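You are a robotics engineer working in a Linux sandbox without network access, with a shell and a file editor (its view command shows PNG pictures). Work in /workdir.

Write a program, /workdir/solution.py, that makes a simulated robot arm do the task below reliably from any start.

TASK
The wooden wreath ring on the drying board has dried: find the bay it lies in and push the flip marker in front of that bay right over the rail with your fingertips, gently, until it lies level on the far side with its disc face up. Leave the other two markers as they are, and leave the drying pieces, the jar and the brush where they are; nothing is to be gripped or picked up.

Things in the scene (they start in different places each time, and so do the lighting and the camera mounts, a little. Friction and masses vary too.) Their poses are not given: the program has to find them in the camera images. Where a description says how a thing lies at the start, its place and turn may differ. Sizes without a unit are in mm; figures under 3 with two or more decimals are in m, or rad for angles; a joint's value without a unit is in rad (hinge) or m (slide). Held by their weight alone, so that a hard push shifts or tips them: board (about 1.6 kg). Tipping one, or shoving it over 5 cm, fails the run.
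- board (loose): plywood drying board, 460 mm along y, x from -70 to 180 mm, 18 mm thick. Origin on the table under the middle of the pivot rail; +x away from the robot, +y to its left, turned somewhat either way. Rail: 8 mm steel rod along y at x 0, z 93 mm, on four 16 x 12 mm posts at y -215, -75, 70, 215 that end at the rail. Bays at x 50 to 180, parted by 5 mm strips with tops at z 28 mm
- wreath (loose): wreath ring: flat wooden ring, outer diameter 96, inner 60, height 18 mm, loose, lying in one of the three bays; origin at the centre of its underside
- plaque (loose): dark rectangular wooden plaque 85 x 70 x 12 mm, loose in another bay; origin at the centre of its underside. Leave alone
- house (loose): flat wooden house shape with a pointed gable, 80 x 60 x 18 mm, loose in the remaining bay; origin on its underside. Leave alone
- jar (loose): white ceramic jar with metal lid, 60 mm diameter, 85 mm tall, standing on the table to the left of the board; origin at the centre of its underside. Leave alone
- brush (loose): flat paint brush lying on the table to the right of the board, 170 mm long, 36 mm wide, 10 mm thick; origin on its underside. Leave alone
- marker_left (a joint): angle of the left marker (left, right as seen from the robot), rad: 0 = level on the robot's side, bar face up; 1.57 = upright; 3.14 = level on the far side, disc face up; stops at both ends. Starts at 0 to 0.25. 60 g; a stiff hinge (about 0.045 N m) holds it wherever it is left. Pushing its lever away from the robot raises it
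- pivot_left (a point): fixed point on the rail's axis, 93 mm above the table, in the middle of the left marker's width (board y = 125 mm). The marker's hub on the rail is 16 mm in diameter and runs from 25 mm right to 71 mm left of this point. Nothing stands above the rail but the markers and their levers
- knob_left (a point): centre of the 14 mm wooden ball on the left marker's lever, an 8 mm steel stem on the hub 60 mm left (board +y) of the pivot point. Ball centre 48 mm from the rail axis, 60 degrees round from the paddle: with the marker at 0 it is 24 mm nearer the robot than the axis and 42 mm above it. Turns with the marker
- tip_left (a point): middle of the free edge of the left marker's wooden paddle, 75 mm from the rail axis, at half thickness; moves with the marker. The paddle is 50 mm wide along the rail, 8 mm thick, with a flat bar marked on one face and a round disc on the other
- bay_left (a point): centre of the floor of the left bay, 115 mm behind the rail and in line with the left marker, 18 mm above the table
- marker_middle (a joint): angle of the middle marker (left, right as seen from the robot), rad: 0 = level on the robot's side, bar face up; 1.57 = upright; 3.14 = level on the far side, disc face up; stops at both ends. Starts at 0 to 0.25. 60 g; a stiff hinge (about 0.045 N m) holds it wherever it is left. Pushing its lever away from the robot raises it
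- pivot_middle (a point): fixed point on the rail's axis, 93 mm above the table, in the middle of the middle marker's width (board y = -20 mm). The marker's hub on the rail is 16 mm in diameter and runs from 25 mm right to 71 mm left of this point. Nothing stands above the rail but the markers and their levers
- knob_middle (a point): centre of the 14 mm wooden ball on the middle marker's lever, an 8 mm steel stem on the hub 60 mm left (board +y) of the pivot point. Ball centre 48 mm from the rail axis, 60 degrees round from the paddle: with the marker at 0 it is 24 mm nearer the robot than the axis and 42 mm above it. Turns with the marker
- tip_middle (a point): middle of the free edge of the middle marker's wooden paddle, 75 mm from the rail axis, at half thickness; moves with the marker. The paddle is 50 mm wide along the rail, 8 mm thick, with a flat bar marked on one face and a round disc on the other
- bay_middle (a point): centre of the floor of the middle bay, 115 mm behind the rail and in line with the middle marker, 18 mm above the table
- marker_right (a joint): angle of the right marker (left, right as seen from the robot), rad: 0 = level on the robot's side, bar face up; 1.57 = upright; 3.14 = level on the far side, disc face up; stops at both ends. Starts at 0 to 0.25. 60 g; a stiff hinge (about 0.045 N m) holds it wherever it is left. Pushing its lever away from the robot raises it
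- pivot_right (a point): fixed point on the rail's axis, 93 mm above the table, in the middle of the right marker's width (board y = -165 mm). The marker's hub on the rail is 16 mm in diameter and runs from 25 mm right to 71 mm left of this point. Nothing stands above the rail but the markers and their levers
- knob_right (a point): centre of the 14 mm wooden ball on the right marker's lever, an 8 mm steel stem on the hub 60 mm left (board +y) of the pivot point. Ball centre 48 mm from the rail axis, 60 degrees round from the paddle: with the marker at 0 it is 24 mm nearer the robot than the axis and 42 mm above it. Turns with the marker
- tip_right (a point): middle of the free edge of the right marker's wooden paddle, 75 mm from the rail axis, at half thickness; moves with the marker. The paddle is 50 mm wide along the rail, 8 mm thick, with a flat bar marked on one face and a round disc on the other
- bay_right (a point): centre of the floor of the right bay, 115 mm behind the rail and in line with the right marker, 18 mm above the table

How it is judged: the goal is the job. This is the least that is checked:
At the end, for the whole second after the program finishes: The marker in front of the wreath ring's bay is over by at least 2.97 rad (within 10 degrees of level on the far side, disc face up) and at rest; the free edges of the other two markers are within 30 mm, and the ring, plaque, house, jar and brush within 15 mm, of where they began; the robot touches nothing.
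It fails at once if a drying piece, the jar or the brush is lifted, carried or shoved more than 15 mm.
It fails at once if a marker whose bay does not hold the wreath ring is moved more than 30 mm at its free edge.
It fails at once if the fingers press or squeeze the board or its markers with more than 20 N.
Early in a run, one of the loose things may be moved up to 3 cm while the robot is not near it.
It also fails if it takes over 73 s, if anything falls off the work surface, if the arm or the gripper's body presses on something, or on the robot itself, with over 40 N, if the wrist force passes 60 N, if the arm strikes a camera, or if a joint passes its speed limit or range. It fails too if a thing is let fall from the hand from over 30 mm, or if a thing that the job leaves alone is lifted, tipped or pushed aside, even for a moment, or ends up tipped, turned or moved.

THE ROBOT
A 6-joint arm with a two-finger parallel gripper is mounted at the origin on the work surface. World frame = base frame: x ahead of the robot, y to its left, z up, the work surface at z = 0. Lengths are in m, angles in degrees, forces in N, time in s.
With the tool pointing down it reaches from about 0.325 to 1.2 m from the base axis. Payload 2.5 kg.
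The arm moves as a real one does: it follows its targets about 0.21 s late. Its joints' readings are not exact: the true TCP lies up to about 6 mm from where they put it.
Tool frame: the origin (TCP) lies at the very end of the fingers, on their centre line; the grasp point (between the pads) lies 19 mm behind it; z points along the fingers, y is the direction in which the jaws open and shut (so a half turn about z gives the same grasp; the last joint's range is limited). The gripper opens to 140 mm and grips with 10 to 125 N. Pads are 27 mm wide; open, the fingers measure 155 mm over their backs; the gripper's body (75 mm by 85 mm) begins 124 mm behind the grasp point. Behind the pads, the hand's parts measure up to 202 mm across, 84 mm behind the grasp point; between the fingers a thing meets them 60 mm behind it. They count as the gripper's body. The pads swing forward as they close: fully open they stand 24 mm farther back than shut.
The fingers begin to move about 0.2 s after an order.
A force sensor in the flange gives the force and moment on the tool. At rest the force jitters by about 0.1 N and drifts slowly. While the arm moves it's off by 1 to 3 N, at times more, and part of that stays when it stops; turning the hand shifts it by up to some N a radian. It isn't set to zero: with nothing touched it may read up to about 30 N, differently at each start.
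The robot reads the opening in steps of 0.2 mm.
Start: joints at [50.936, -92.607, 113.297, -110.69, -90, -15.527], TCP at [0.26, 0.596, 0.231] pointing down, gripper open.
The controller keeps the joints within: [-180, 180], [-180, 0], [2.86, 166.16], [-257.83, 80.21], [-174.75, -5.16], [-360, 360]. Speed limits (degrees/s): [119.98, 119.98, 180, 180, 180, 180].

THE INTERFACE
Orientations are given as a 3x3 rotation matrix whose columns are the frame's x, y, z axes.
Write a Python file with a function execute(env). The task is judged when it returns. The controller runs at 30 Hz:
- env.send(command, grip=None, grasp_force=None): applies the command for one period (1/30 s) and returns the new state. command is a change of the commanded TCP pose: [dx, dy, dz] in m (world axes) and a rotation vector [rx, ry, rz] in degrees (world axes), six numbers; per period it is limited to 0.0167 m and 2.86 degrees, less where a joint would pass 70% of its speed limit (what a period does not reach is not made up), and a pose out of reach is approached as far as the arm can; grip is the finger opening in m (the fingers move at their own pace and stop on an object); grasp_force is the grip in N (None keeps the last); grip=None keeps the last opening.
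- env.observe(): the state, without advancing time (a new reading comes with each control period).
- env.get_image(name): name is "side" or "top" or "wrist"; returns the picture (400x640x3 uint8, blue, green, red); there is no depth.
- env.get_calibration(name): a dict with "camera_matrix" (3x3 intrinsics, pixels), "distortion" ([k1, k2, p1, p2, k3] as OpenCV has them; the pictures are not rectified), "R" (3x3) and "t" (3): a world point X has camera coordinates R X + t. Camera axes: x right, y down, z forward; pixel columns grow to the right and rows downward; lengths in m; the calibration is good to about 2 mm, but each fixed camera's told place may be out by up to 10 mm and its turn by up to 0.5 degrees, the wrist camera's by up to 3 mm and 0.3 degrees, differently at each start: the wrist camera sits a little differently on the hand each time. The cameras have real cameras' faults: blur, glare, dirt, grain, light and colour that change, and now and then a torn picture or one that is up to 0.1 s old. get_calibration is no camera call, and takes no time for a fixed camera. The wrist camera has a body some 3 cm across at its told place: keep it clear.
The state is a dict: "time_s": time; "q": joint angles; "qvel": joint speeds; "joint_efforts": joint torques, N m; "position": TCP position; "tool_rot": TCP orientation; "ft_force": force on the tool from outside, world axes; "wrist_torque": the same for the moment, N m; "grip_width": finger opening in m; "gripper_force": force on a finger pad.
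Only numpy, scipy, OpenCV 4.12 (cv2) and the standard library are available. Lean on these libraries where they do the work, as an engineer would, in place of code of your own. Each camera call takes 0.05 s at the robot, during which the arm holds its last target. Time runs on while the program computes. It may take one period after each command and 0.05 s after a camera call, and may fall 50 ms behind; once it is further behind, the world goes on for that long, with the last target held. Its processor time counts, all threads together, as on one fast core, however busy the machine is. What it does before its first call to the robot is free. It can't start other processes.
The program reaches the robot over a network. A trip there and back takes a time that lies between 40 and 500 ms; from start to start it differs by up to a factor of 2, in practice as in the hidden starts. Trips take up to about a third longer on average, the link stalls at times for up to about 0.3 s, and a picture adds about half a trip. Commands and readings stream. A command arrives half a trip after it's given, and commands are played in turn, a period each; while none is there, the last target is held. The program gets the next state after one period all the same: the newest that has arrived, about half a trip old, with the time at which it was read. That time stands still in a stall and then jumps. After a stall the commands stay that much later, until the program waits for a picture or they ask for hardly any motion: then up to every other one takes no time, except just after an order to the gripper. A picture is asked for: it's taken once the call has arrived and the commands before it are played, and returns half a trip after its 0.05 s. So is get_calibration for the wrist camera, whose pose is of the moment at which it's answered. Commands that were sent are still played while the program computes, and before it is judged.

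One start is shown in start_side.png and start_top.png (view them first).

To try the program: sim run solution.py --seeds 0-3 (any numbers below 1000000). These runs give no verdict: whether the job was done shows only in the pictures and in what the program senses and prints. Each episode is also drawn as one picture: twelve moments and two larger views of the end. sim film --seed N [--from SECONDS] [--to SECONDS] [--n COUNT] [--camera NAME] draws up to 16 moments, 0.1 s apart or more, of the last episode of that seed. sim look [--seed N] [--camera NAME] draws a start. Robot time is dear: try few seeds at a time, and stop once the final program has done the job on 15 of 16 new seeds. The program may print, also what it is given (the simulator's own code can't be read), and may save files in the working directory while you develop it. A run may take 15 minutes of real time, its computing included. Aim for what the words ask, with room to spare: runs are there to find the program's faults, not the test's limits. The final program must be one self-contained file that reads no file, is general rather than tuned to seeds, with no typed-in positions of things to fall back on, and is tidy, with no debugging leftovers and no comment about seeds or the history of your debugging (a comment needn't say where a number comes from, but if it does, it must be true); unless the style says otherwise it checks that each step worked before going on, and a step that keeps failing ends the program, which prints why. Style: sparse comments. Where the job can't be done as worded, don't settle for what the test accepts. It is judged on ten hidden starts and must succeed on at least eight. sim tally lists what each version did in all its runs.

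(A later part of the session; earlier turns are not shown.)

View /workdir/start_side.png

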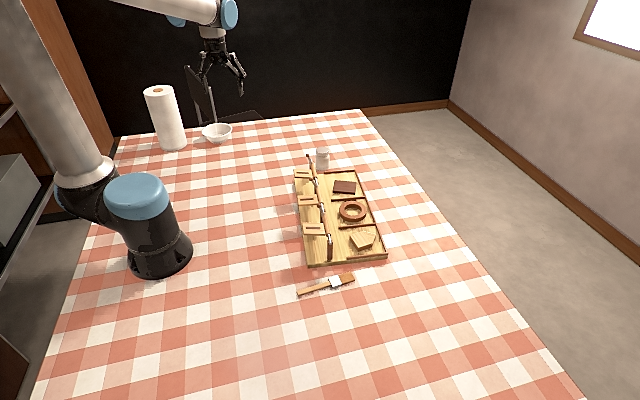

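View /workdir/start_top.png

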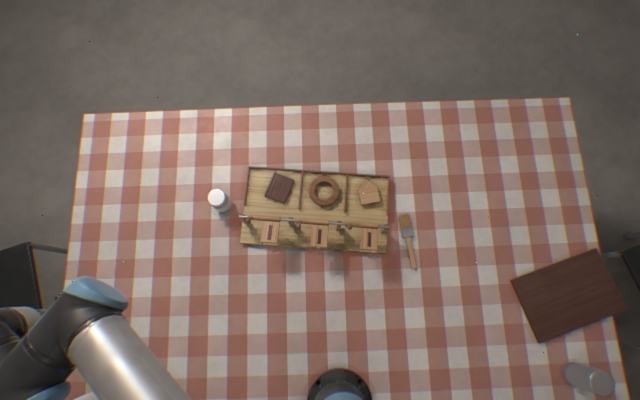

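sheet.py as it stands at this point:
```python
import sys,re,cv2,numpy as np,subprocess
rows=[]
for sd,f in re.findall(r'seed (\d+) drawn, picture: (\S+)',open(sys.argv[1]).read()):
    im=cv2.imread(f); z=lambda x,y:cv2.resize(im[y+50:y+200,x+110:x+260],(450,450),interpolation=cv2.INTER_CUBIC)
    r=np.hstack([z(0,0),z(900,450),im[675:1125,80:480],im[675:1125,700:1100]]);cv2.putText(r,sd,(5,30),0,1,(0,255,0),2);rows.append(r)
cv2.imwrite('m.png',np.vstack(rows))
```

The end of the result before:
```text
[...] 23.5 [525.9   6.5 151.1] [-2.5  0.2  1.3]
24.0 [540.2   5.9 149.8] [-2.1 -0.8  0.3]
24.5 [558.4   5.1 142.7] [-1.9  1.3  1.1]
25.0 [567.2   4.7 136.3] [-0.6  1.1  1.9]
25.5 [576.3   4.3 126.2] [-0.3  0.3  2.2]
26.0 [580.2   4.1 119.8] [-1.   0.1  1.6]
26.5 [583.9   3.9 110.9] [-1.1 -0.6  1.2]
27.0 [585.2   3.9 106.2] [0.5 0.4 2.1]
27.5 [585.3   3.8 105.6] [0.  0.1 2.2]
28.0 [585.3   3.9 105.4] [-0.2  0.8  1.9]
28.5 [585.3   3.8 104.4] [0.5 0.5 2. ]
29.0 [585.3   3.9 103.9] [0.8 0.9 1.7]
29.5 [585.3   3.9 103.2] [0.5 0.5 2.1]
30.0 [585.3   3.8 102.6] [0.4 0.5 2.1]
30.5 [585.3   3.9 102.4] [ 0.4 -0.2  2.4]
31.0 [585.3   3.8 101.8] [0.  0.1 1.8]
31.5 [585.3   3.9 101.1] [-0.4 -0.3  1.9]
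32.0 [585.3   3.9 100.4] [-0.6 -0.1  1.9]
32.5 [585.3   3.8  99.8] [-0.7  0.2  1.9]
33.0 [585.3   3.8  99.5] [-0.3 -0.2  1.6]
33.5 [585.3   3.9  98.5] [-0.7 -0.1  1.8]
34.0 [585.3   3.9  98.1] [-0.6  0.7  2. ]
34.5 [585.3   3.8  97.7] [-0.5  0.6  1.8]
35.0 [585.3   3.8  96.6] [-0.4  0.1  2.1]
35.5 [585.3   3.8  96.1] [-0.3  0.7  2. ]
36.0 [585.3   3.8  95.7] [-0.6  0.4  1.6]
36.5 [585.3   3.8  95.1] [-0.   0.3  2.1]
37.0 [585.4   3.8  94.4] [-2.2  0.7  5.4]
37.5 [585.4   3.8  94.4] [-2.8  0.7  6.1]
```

```bash
cd /workdir; md5sum solution.py; sim run solution.py --seeds 200-203 > o1.txt; grep -v drawn o1.txt; python3 sheet.py o1.txt
```

View /workdir/m.png

```text
d47082ea20d52c6460285729f20f520f  solution.py
seed 200: ran (40.44 s, 0.76 s of it while the program computed)
  peaks (forces smoothed over 0.04 s; joint_speed as a share of its limit): {'wrist_N': 5.26, 'joint_speed': 0.41}
  printed:
    The ring lies in the middle bay.
    The marker is seen at 8 degrees.
    The marker is seen at 80 degrees.
    The marker is seen at 180 degrees.
    Done: the marker lies on its far stop, disc face up.
seed 201: ran (40.33 s, 0.78 s of it while the program computed)
  peaks (forces smoothed over 0.04 s; joint_speed as a share of its limit): {'wrist_N': 4.8, 'joint_speed': 0.37}
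  printed:
    The ring lies in the left bay.
    The marker is seen at 5 degrees.
    The marker is seen at 84 degrees.
    The marker is seen at 178 degrees.
    Done: the marker lies on its far stop, disc face up.
seed 202: ran (40.98 s, 0.75 s of it while the program computed)
  peaks (forces smoothed over 0.04 s; joint_speed as a share of its limit): {'wrist_N': 5.67, 'joint_speed': 0.43}
  printed:
    The ring lies in the middle bay.
    The marker is seen at 11 degrees.
    The marker is seen at 84 degrees.
    The marker is seen at 176 degrees.
    Done: the marker lies on its far stop, disc face up.
seed 203: ran (41.56 s, 0.85 s of it while the program computed)
  peaks (forces smoothed over 0.04 s; joint_speed as a share of its limit): {'wrist_N': 5.63, 'joint_speed': 0.42}
  printed:
    The ring lies in the right bay.
    The marker is seen at 5 degrees.
    The marker is seen at 84 degrees.
    The marker is seen at 177 degrees.
    Done: the marker lies on its far stop, disc face up.
4 run
```

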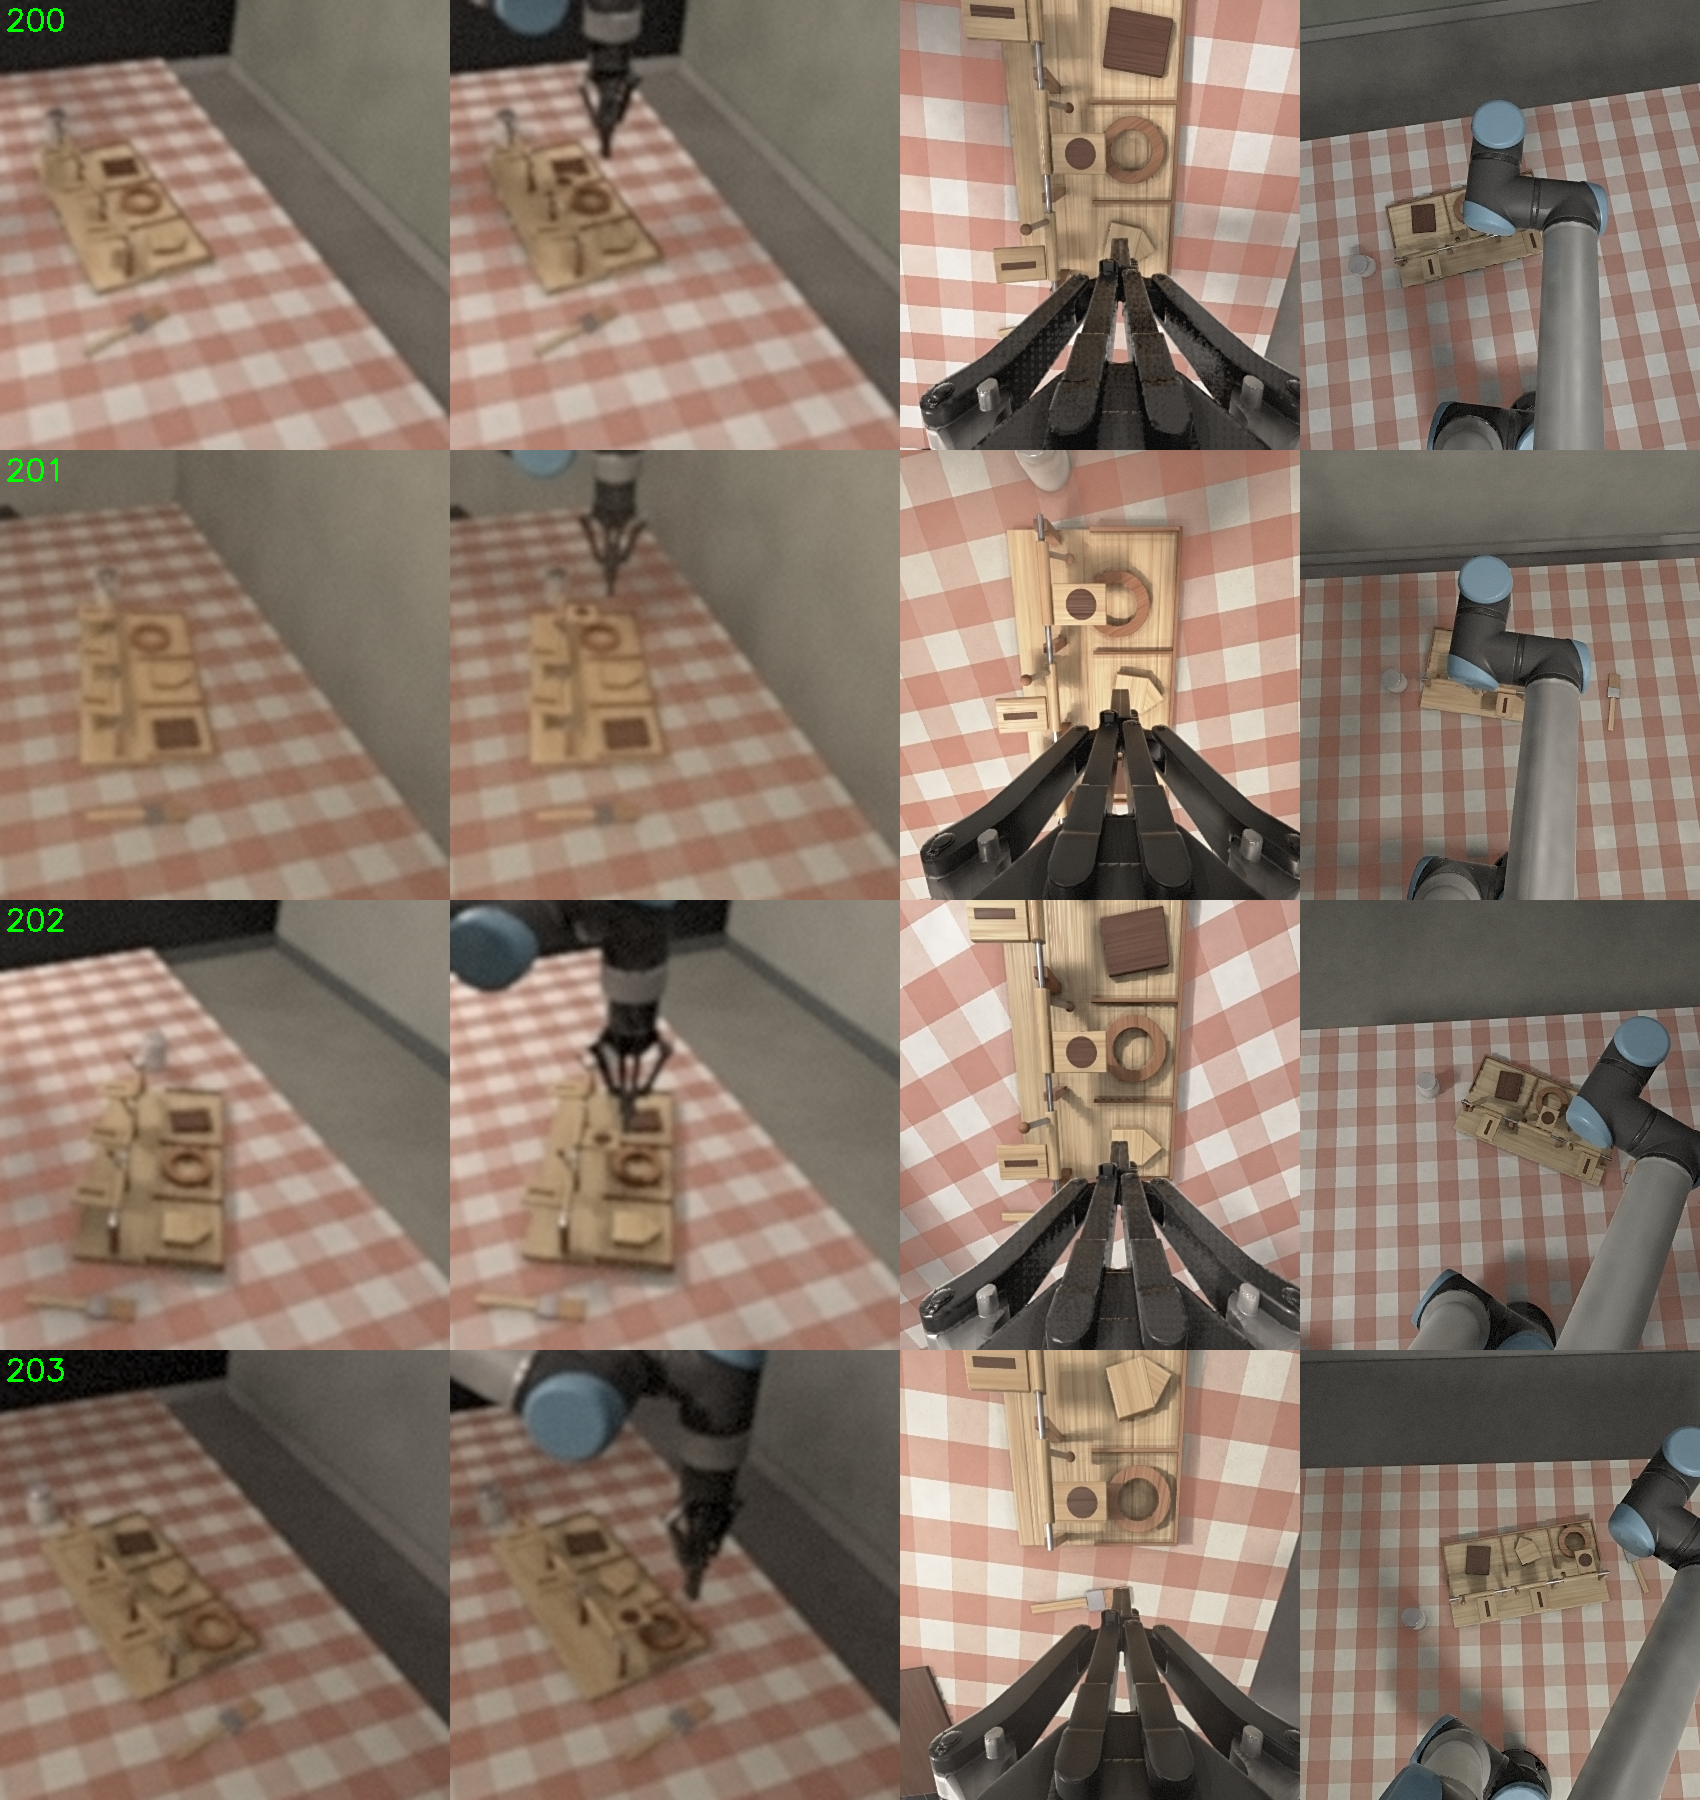

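```bash
cd /workdir; sim run solution.py --seeds 204-207 > o2.txt; grep -v drawn o2.txt; python3 sheet.py o2.txt
```

View /workdir/m.png

```text
seed 204: ran (40.04 s, 0.73 s of it while the program computed)
  peaks (forces smoothed over 0.04 s; joint_speed as a share of its limit): {'wrist_N': 5.78, 'joint_speed': 0.35}
  printed:
    The ring lies in the left bay.
    The marker is seen at 2 degrees.
    The marker is seen at 80 degrees.
    The marker is seen at 179 degrees.
    Done: the marker lies on its far stop, disc face up.
seed 205: ran (41.32 s, 0.64 s of it while the program computed)
  peaks (forces smoothed over 0.04 s; joint_speed as a share of its limit): {'wrist_N': 5.27, 'joint_speed': 0.37}
  printed:
    The ring lies in the left bay.
    The marker is seen at 0 degrees.
    The marker is seen at 80 degrees.
    The marker is seen at 176 degrees.
    Done: the marker lies on its far stop, disc face up.
seed 206: ran (40.82 s, 0.72 s of it while the program computed)
  peaks (forces smoothed over 0.04 s; joint_speed as a share of its limit): {'wrist_N': 4.69, 'joint_speed': 0.36}
  printed:
    The ring lies in the left bay.
    The marker is seen at 9 degrees.
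    The marker is seen at 82 degrees.
    The marker is seen at 178 degrees.
    Done: the marker lies on its far stop, disc face up.
seed 207: ran (40.26 s, 0.62 s of it while the program computed)
  peaks (forces smoothed over 0.04 s; joint_speed as a share of its limit): {'wrist_N': 5.17, 'joint_speed': 0.37}
  printed:
    The ring lies in the left bay.
    The marker is seen at 10 degrees.
    The marker is seen at 81 degrees.
    The marker is seen at 180 degrees.
    Done: the marker lies on its far stop, disc face up.
4 run
```

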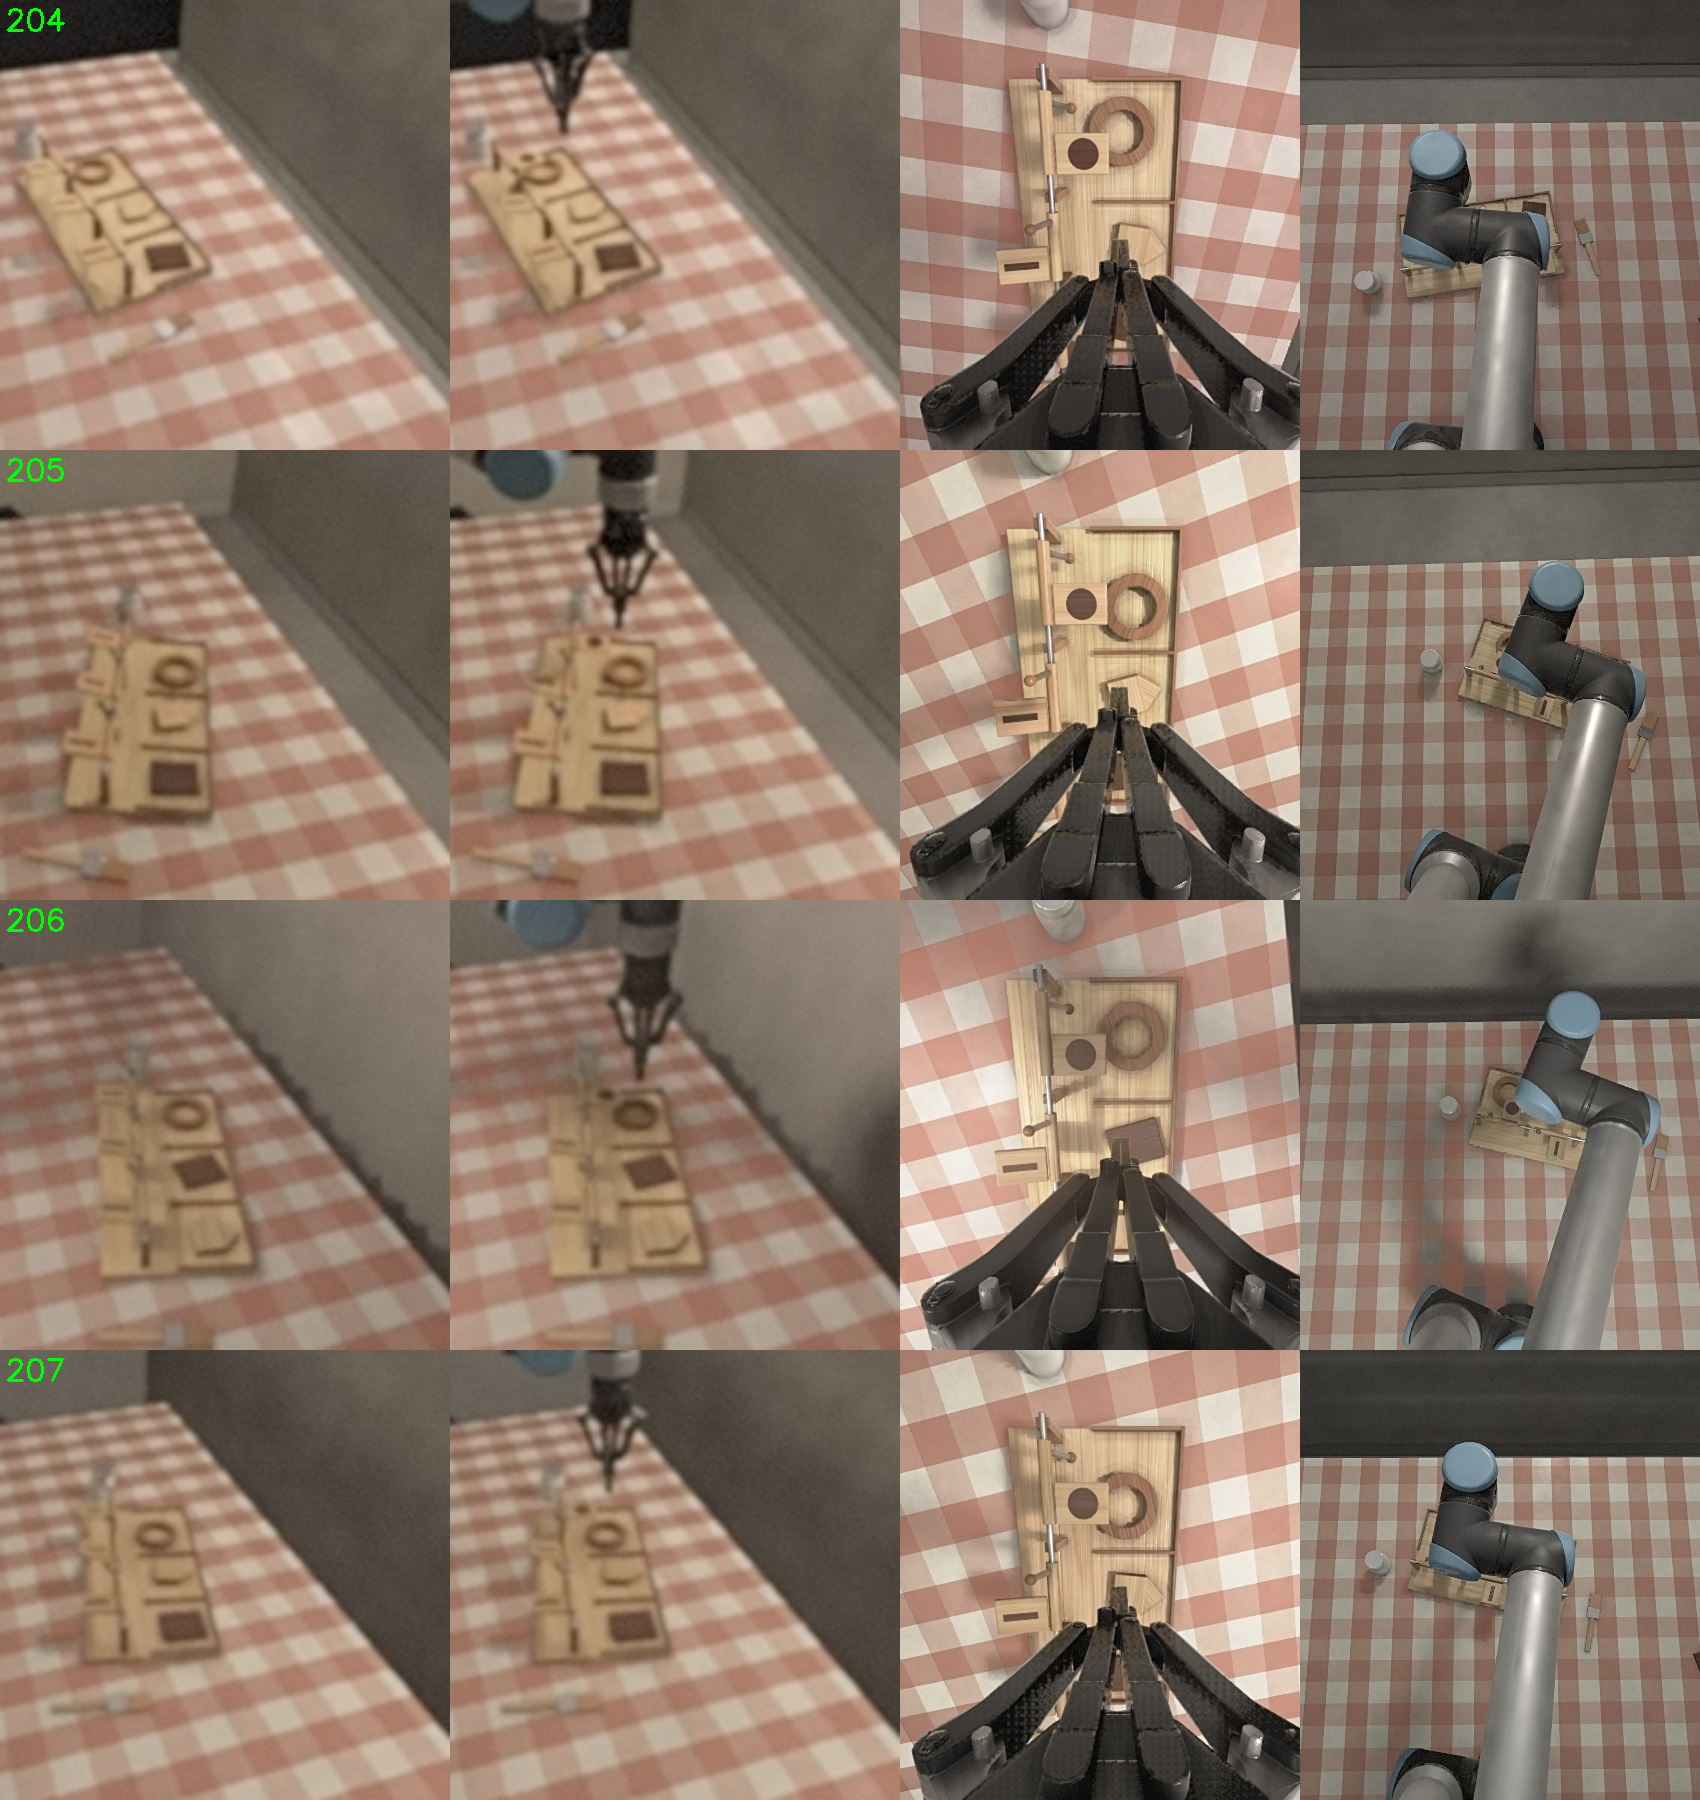

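```bash
cd /workdir; sim run solution.py --seeds 208-211 > o3.txt; grep -v drawn o3.txt; python3 sheet.py o3.txt
```

View /workdir/m.png

```text
seed 208: ran (40.85 s, 0.83 s of it while the program computed)
  peaks (forces smoothed over 0.04 s; joint_speed as a share of its limit): {'wrist_N': 5.51, 'joint_speed': 0.48}
  printed:
    The ring lies in the right bay.
    The marker is seen at 4 degrees.
    The marker is seen at 82 degrees.
    The marker is seen at 180 degrees.
    Done: the marker lies on its far stop, disc face up.
seed 209: ran (40.75 s, 0.76 s of it while the program computed)
  peaks (forces smoothed over 0.04 s; joint_speed as a share of its limit): {'wrist_N': 5.42, 'joint_speed': 0.35}
  printed:
    The ring lies in the left bay.
    The marker is seen at 9 degrees.
    The marker is seen at 82 degrees.
    The marker is seen at 177 degrees.
    Done: the marker lies on its far stop, disc face up.
seed 210: ran (40.49 s, 0.62 s of it while the program computed)
  peaks (forces smoothed over 0.04 s; joint_speed as a share of its limit): {'wrist_N': 5.48, 'joint_speed': 0.46}
  printed:
    The ring lies in the right bay.
    The marker is seen at 10 degrees.
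    The marker is seen at 84 degrees.
    The marker is seen at 180 degrees.
    Done: the marker lies on its far stop, disc face up.
seed 211: ran (40.58 s, 0.62 s of it while the program computed)
  peaks (forces smoothed over 0.04 s; joint_speed as a share of its limit): {'wrist_N': 5.4, 'joint_speed': 0.35}
  printed:
    The ring lies in the left bay.
    The marker is seen at 4 degrees.
    The marker is seen at 83 degrees.
    The marker is seen at 178 degrees.
    Done: the marker lies on its far stop, disc face up.
4 run
```

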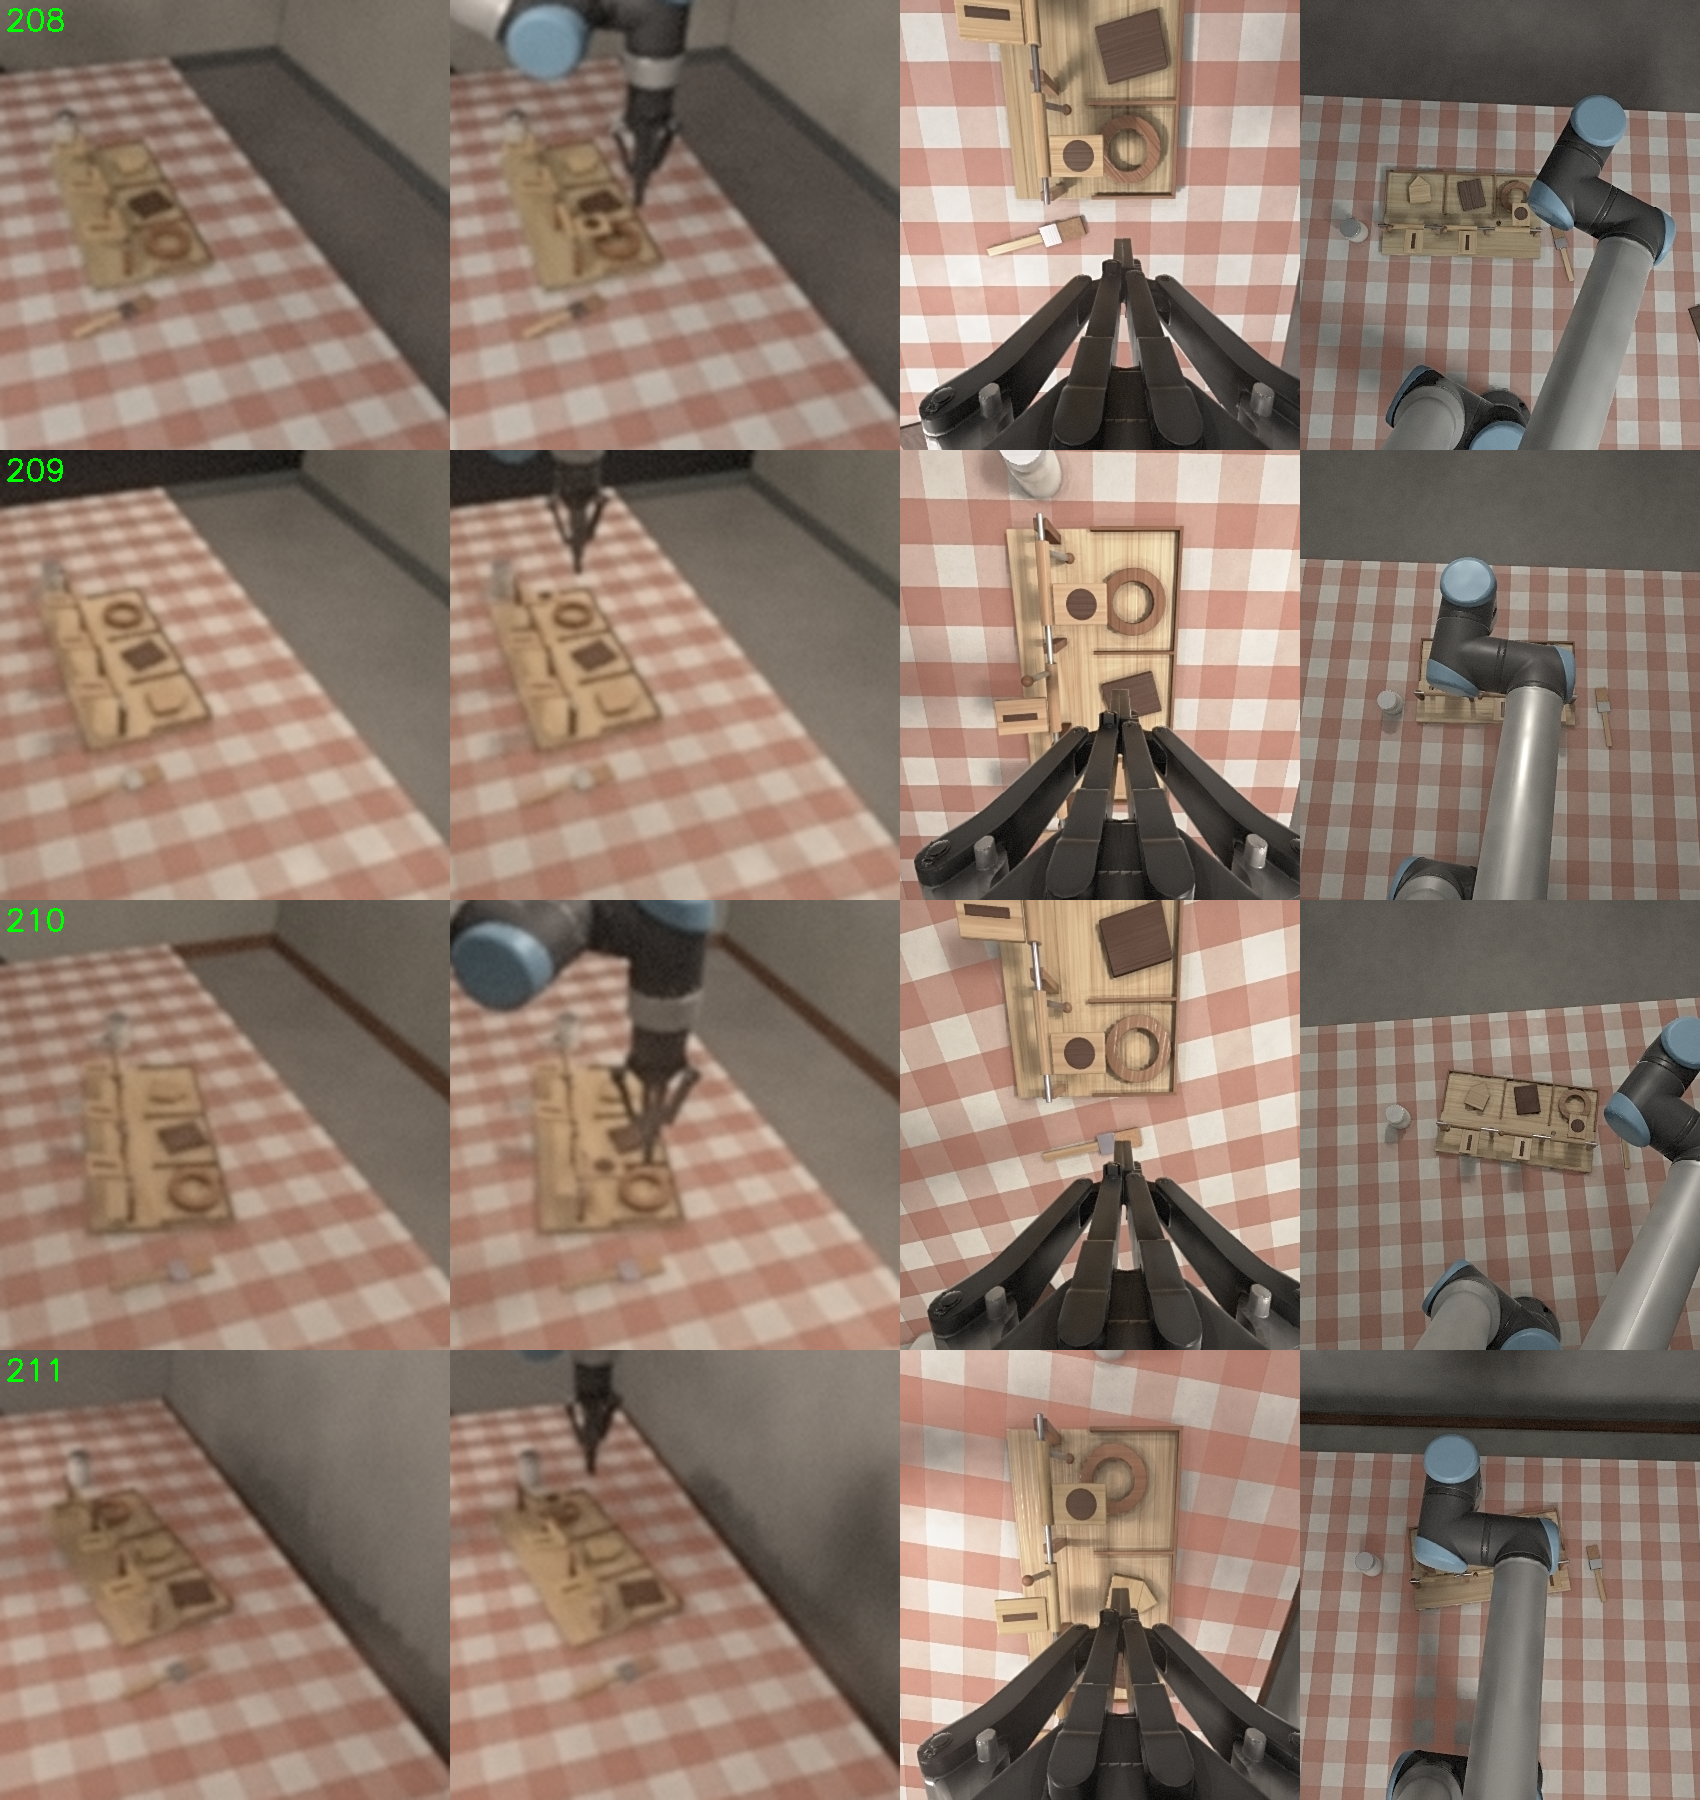

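```bash
cd /workdir; sim run solution.py --seeds 212-215 > o4.txt; grep -v drawn o4.txt; python3 sheet.py o4.txt; md5sum solution.py; sim tally; sed -n '185,400p' solution.py
```

View /workdir/m.png

```text
seed 212: ran (40.64 s, 0.67 s of it while the program computed)
  peaks (forces smoothed over 0.04 s; joint_speed as a share of its limit): {'wrist_N': 5.91, 'joint_speed': 0.41}
  printed:
    The ring lies in the middle bay.
    The marker is seen at 6 degrees.
    The marker is seen at 82 degrees.
    The marker is seen at 177 degrees.
    Done: the marker lies on its far stop, disc face up.
seed 213: ran (40.37 s, 0.72 s of it while the program computed)
  peaks (forces smoothed over 0.04 s; joint_speed as a share of its limit): {'wrist_N': 5.15, 'joint_speed': 0.48}
  printed:
    The ring lies in the right bay.
    The marker is seen at 14 degrees.
    The marker is seen at 83 degrees.
    The marker is seen at 176 degrees.
    Done: the marker lies on its far stop, disc face up.
seed 214: ran (42.33 s, 0.68 s of it while the program computed)
  peaks (forces smoothed over 0.04 s; joint_speed as a share of its limit): {'wrist_N': 5.59, 'joint_speed': 0.35}
  printed:
    The ring lies in the left bay.
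    The marker is seen at 0 degrees.
    The marker is seen at 82 degrees.
    The marker is seen at 176 degrees.
    Done: the marker lies on its far stop, disc face up.
seed 215: ran (40.58 s, 0.83 s of it while the program computed)
  peaks (forces smoothed over 0.04 s; joint_speed as a share of its limit): {'wrist_N': 5.37, 'joint_speed': 0.46}
  printed:
    The ring lies in the right bay.
    The marker is seen at 14 degrees.
    The marker is seen at 82 degrees.
    The marker is seen at 179 degrees.
    Done: the marker lies on its far stop, disc face up.
4 run
d47082ea20d52c6460285729f20f520f  solution.py
version 1, probe.py: 1 runs, on seeds 0; peak wrist force 1 N, highest fall 0 mm, largest shift of a thing to be left alone 0 mm
version 2, dev.py: 1 runs, on seeds 1; peak wrist force 8 N, highest fall 0 mm, largest shift of a thing to be left alone 0 mm
version 3, dev.py: 4 runs, on seeds 2-5; peak wrist force 5 N, highest fall 0 mm, largest shift of a thing to be left alone 0 mm
version 4, dev.py: 3 runs, on seeds 2,4-5; peak wrist force 5 N, highest fall 0 mm, largest shift of a thing to be left alone 0 mm
version 5, solution.py: 8 runs, on seeds 100-107; peak wrist force 6 N, highest fall 0 mm, largest shift of a thing to be left alone 0 mm
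version 6, dev.py: 1 runs, on seeds 106; peak wrist force 6 N, highest fall 0 mm, largest shift of a thing to be left alone 0 mm
version 7, dev.py: 1 runs, on seeds 106; peak wrist force 5 N, highest fall 0 mm, largest shift of a thing to be left alone 0 mm
version 8, solution.py as it stands: 16 runs, on seeds 200-215; peak wrist force 6 N, highest fall 0 mm, largest shift of a thing to be left alone 0 mm
                   + 0.35 * view.contrast(view.red, board.to_world(knob_at), scale=0.2))
        candidates.append((quality, angle))
    return max(candidates)


class Arm:
    """Streams targets with the fingers shut and keeps track of the commanded pose."""

    def __init__(self, env):
        self.env = env
        self.state = env.observe()
        self.position = np.array(self.state["position"])
        self.rotation = Rotation.from_matrix(self.state["tool_rot"])

    def step(self, position, rotation):
        turn = (rotation * self.rotation.inv()).as_rotvec(degrees=True)
        self.state = self.env.send(np.r_[position - self.position, turn], grip=0.0, grasp_force=40)
        self.position, self.rotation = np.array(position), rotation

    def force(self):
        return np.array(self.state["ft_force"])

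    def follow(self, waypoints, speed, rotation=None, guarded=False):
        """Ease along a polyline, turning the hand on the way."""
        path = np.vstack([self.position, waypoints])
        run = np.r_[0, np.cumsum(np.linalg.norm(np.diff(path, axis=0), axis=1))]
        first, free_force = self.rotation, self.force()
        turn = ((first if rotation is None else rotation) * first.inv()).as_rotvec()
        duration = max(run[-1] / speed, np.linalg.norm(turn) / np.radians(45), 0.3)
        for share in (1 - np.cos(np.linspace(0, np.pi, int(duration * RATE) + 1)[1:])) / 2:
            point = np.array([np.interp(share * run[-1], run, axis) for axis in path.T])
            self.step(point, Rotation.from_rotvec(share * turn) * first)
            if guarded and np.linalg.norm(self.force() - free_force) > BUMP_FORCE:
                raise Bump

    def settle(self):
        for _ in range(4 * RATE):
            self.step(self.position, self.rotation)
            arrived = np.linalg.norm(self.state["position"] - self.position) < 0.001
            if arrived and np.abs(self.state["qvel"]).max() < 0.6:
                return
        raise Failure("the arm did not reach its target")

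    def feel_down(self, lowest, speed=0.0012):
        """Creep down until the force rises sharply; False if it never does."""
        rest = self.force()[2]
        recent = deque([rest] * RATE, maxlen=RATE)
        for _ in range(20 * RATE):
            target = max(self.position[2] - speed / RATE, self.state["position"][2] - MAX_LEAD)
            if target < lowest:
                break
            self.step(np.r_[self.position[:2], min(target, self.position[2])], self.rotation)
            recent.append(self.force()[2])
            if recent[-1] - np.median(recent) > STOP_FORCE:
                return True
            if recent[-1] - rest > BUMP_FORCE:
                raise Bump
        return False

    def lift(self):
        """Release the contact at once, then rise clear of the markers."""
        self.step(self.position + [0, 0, 0.001], self.rotation)
        self.follow([np.r_[self.position[:2], CLEAR_Z]], 0.10)

    def look(self, camera):
        return View(self.env.get_image(camera), self.env.get_calibration(camera))

    def look_from(self, position, rotation):
        self.follow([position], 0.15, rotation)
        self.settle()
        return self.look("wrist")


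def locate(arm):
    """Rough board pose and ring evidence from a fixed camera."""
    for camera in ("top", "top", "side", "side"):
        view = arm.look(camera)
        quality, board = find_board(view)
        if quality > 0.45:
            return board, ring_scores(view, board)
    raise Failure("the fixed cameras do not show the board")


def survey(arm, guess, distant_scores):
    """Accurate board pose and the ring's bay, with the whole board in the wrist camera's view."""
    for dy, z in ((0.0, 0.25), (0.04, 0.27), (-0.04, 0.29)):
        view = arm.look_from(guess.to_world([-0.05, dy, z]), guess.hand(0))
        quality, board = fit_board(view, guess, strip_probes(), 0.054, 6)
        if quality < 0.55:
            continue
        scores = (2 * ring_scores(view, board) + distant_scores) / 3
        second, best = np.sort(scores)[-2:]
        if best > 0.55 and best - second > 0.2:
            return board, list(MARKERS)[scores.argmax()]
    raise Failure("the wrist camera does not show the board and the ring clearly")


def inspect(arm, guess, marker_y):
    """Board pose near one marker and that marker's angle, with the hand turned for pushing."""
    probes = strip_probes()
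    probes = probes[np.abs(probes[:, 0, 1] - marker_y) < 0.11]
    for x, dy in ((0.09, -0.09), (0.13, -0.11), (0.05, -0.07)):
        view = arm.look_from(guess.to_world([x, marker_y + dy, CLEAR_Z]), guess.hand(90))
        fit_quality, board = fit_board(view, guess, probes, 0.036, 0)
        angle_quality, angle = marker_angle(view, board, marker_y)
        if fit_quality > 0.5 and angle_quality > 0.35:
            return board, angle
    raise Failure("the wrist camera does not show the marker clearly")


def sweep(arm, board, marker_y, along, reach, run_up, end_angle):
    """Come down on the robot's side, then carry the fingertip's leading edge over the rail in an arc."""
    arc = on_marker(marker_y, np.linspace(np.pi / 2, end_angle, 30), reach, along, -HALF_THICKNESS)
    path = board.to_world(np.vstack([arc[0] + run_up, arc]) - [TIP_HALF_THICKNESS, 0, 0])
    arm.follow([np.r_[path[0, :2], CLEAR_Z]], 0.15)
    arm.follow(path[:1], 0.07, guarded=True)
    arm.settle()
    arm.follow(path, 0.02, guarded=True)
    arm.settle()


def raise_by_lever(arm, board, marker_y):
    # The run-up climbs with the knob, so that friction on the finger does not hold it down.
    run_up = [(-0.040, 0, -0.026), (-0.008, 0, 0)]
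    sweep(arm, board, marker_y, LEVER_Y, 0.032, run_up, np.radians(85) + LEVER_LEAD)


def lay_paddle_down(arm, board, marker_y):
    """True if the far stop was felt."""
    reach = 0.058
    sweep(arm, board, marker_y, 0.0, reach, [(-0.048, 0, 0)], np.pi - np.arcsin(HEIGHT_DOUBT / reach))
    return arm.feel_down(RAIL_Z + HALF_THICKNESS - HEIGHT_DOUBT)


def flip_marker(arm):
    board, distant_scores = locate(arm)
    travel_z = 0.30
    arm.follow([np.r_[arm.position[:2], travel_z], board.to_world([-0.05, 0, travel_z])], 0.2, board.hand(0))
    board, bay = survey(arm, board, distant_scores)
    print(f"The ring lies in the {bay} bay.")
    if arm.state["grip_width"] > 0.003:
        raise Failure("the fingers did not shut")
    marker_y, stop_felt = MARKERS[bay], False
    for pushes in range(MAX_PUSHES + 1):
        before = board
        board, angle = inspect(arm, board, marker_y)
        if np.hypot(board.x - before.x, board.y - before.y) > 0.014:
            print("The board has moved; surveying it again.")
            board, _ = survey(arm, board, distant_scores)
            board, angle = inspect(arm, board, marker_y)
        print(f"The marker is seen at {np.degrees(angle):.0f} degrees.")
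        if stop_felt and angle > OVER:
            return
        if pushes == MAX_PUSHES or arm.state["time_s"] > LAST_PUSH_TIME:
            raise Failure(f"the marker is not confirmed level after {pushes} pushes")
        stop_felt = False
        try:
            if angle < RAISED:
                raise_by_lever(arm, board, marker_y)
            else:
                stop_felt = lay_paddle_down(arm, board, marker_y)
        except Bump:
            print("The fingers met too much resistance; backing off.")
        arm.lift()


def execute(env):
    arm = Arm(env)
    try:
        flip_marker(arm)
        print("Done: the marker lies on its far stop, disc face up.")
    except Failure as failure:
        if arm.position[2] < CLEAR_Z - 0.001:
            arm.lift()
        print(f"Stopped: {failure}.")
```

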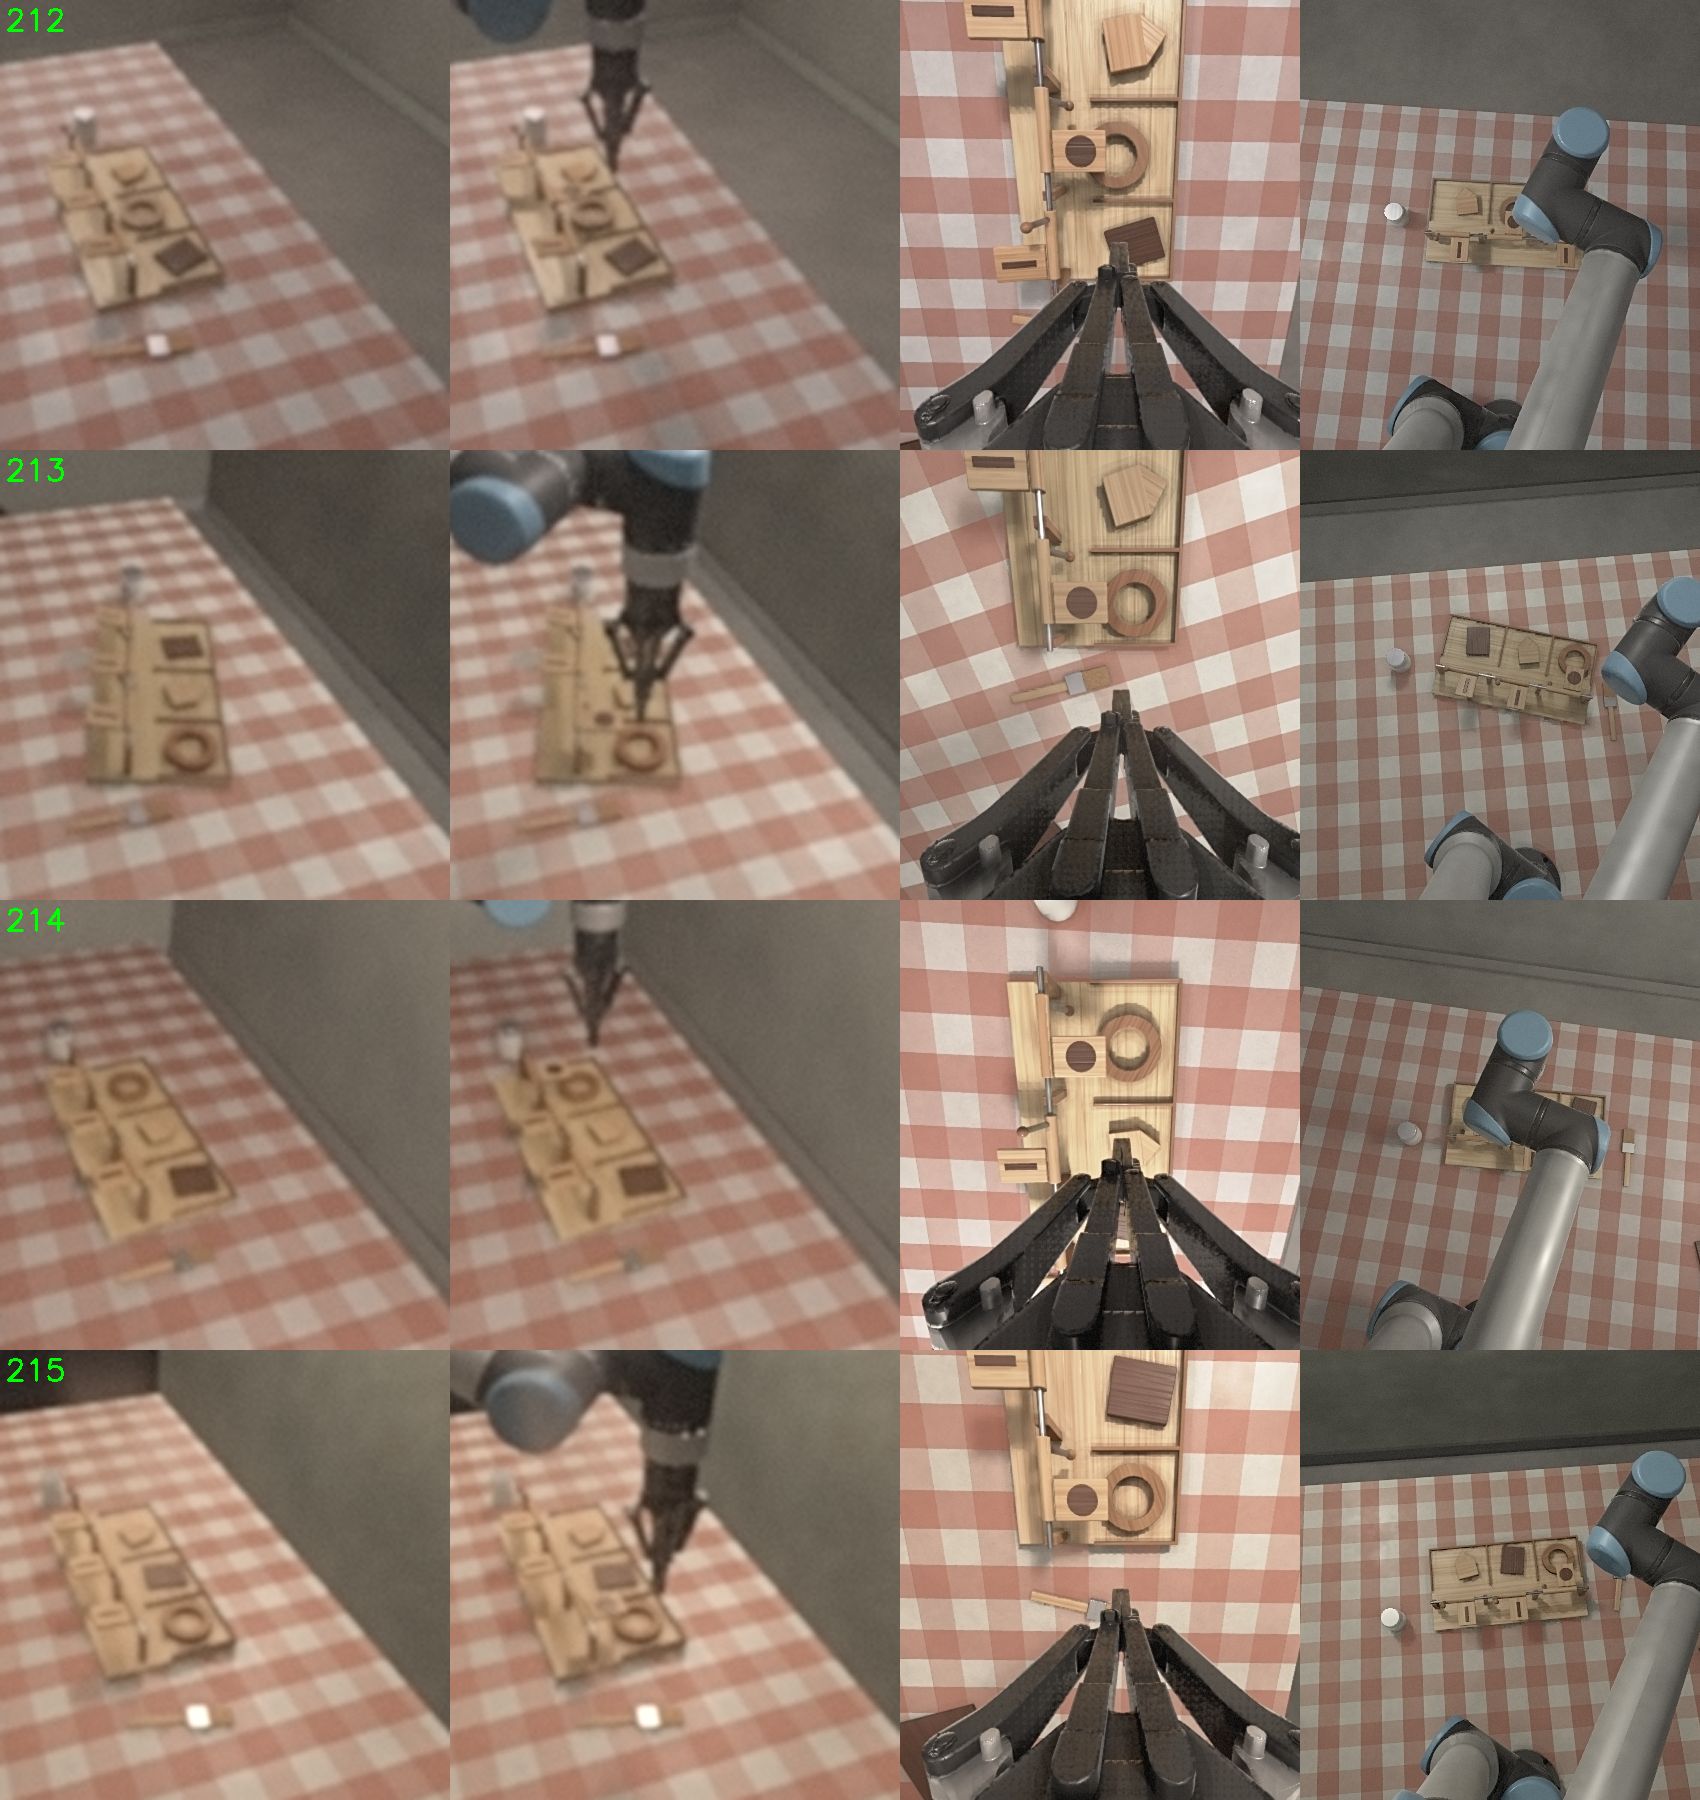

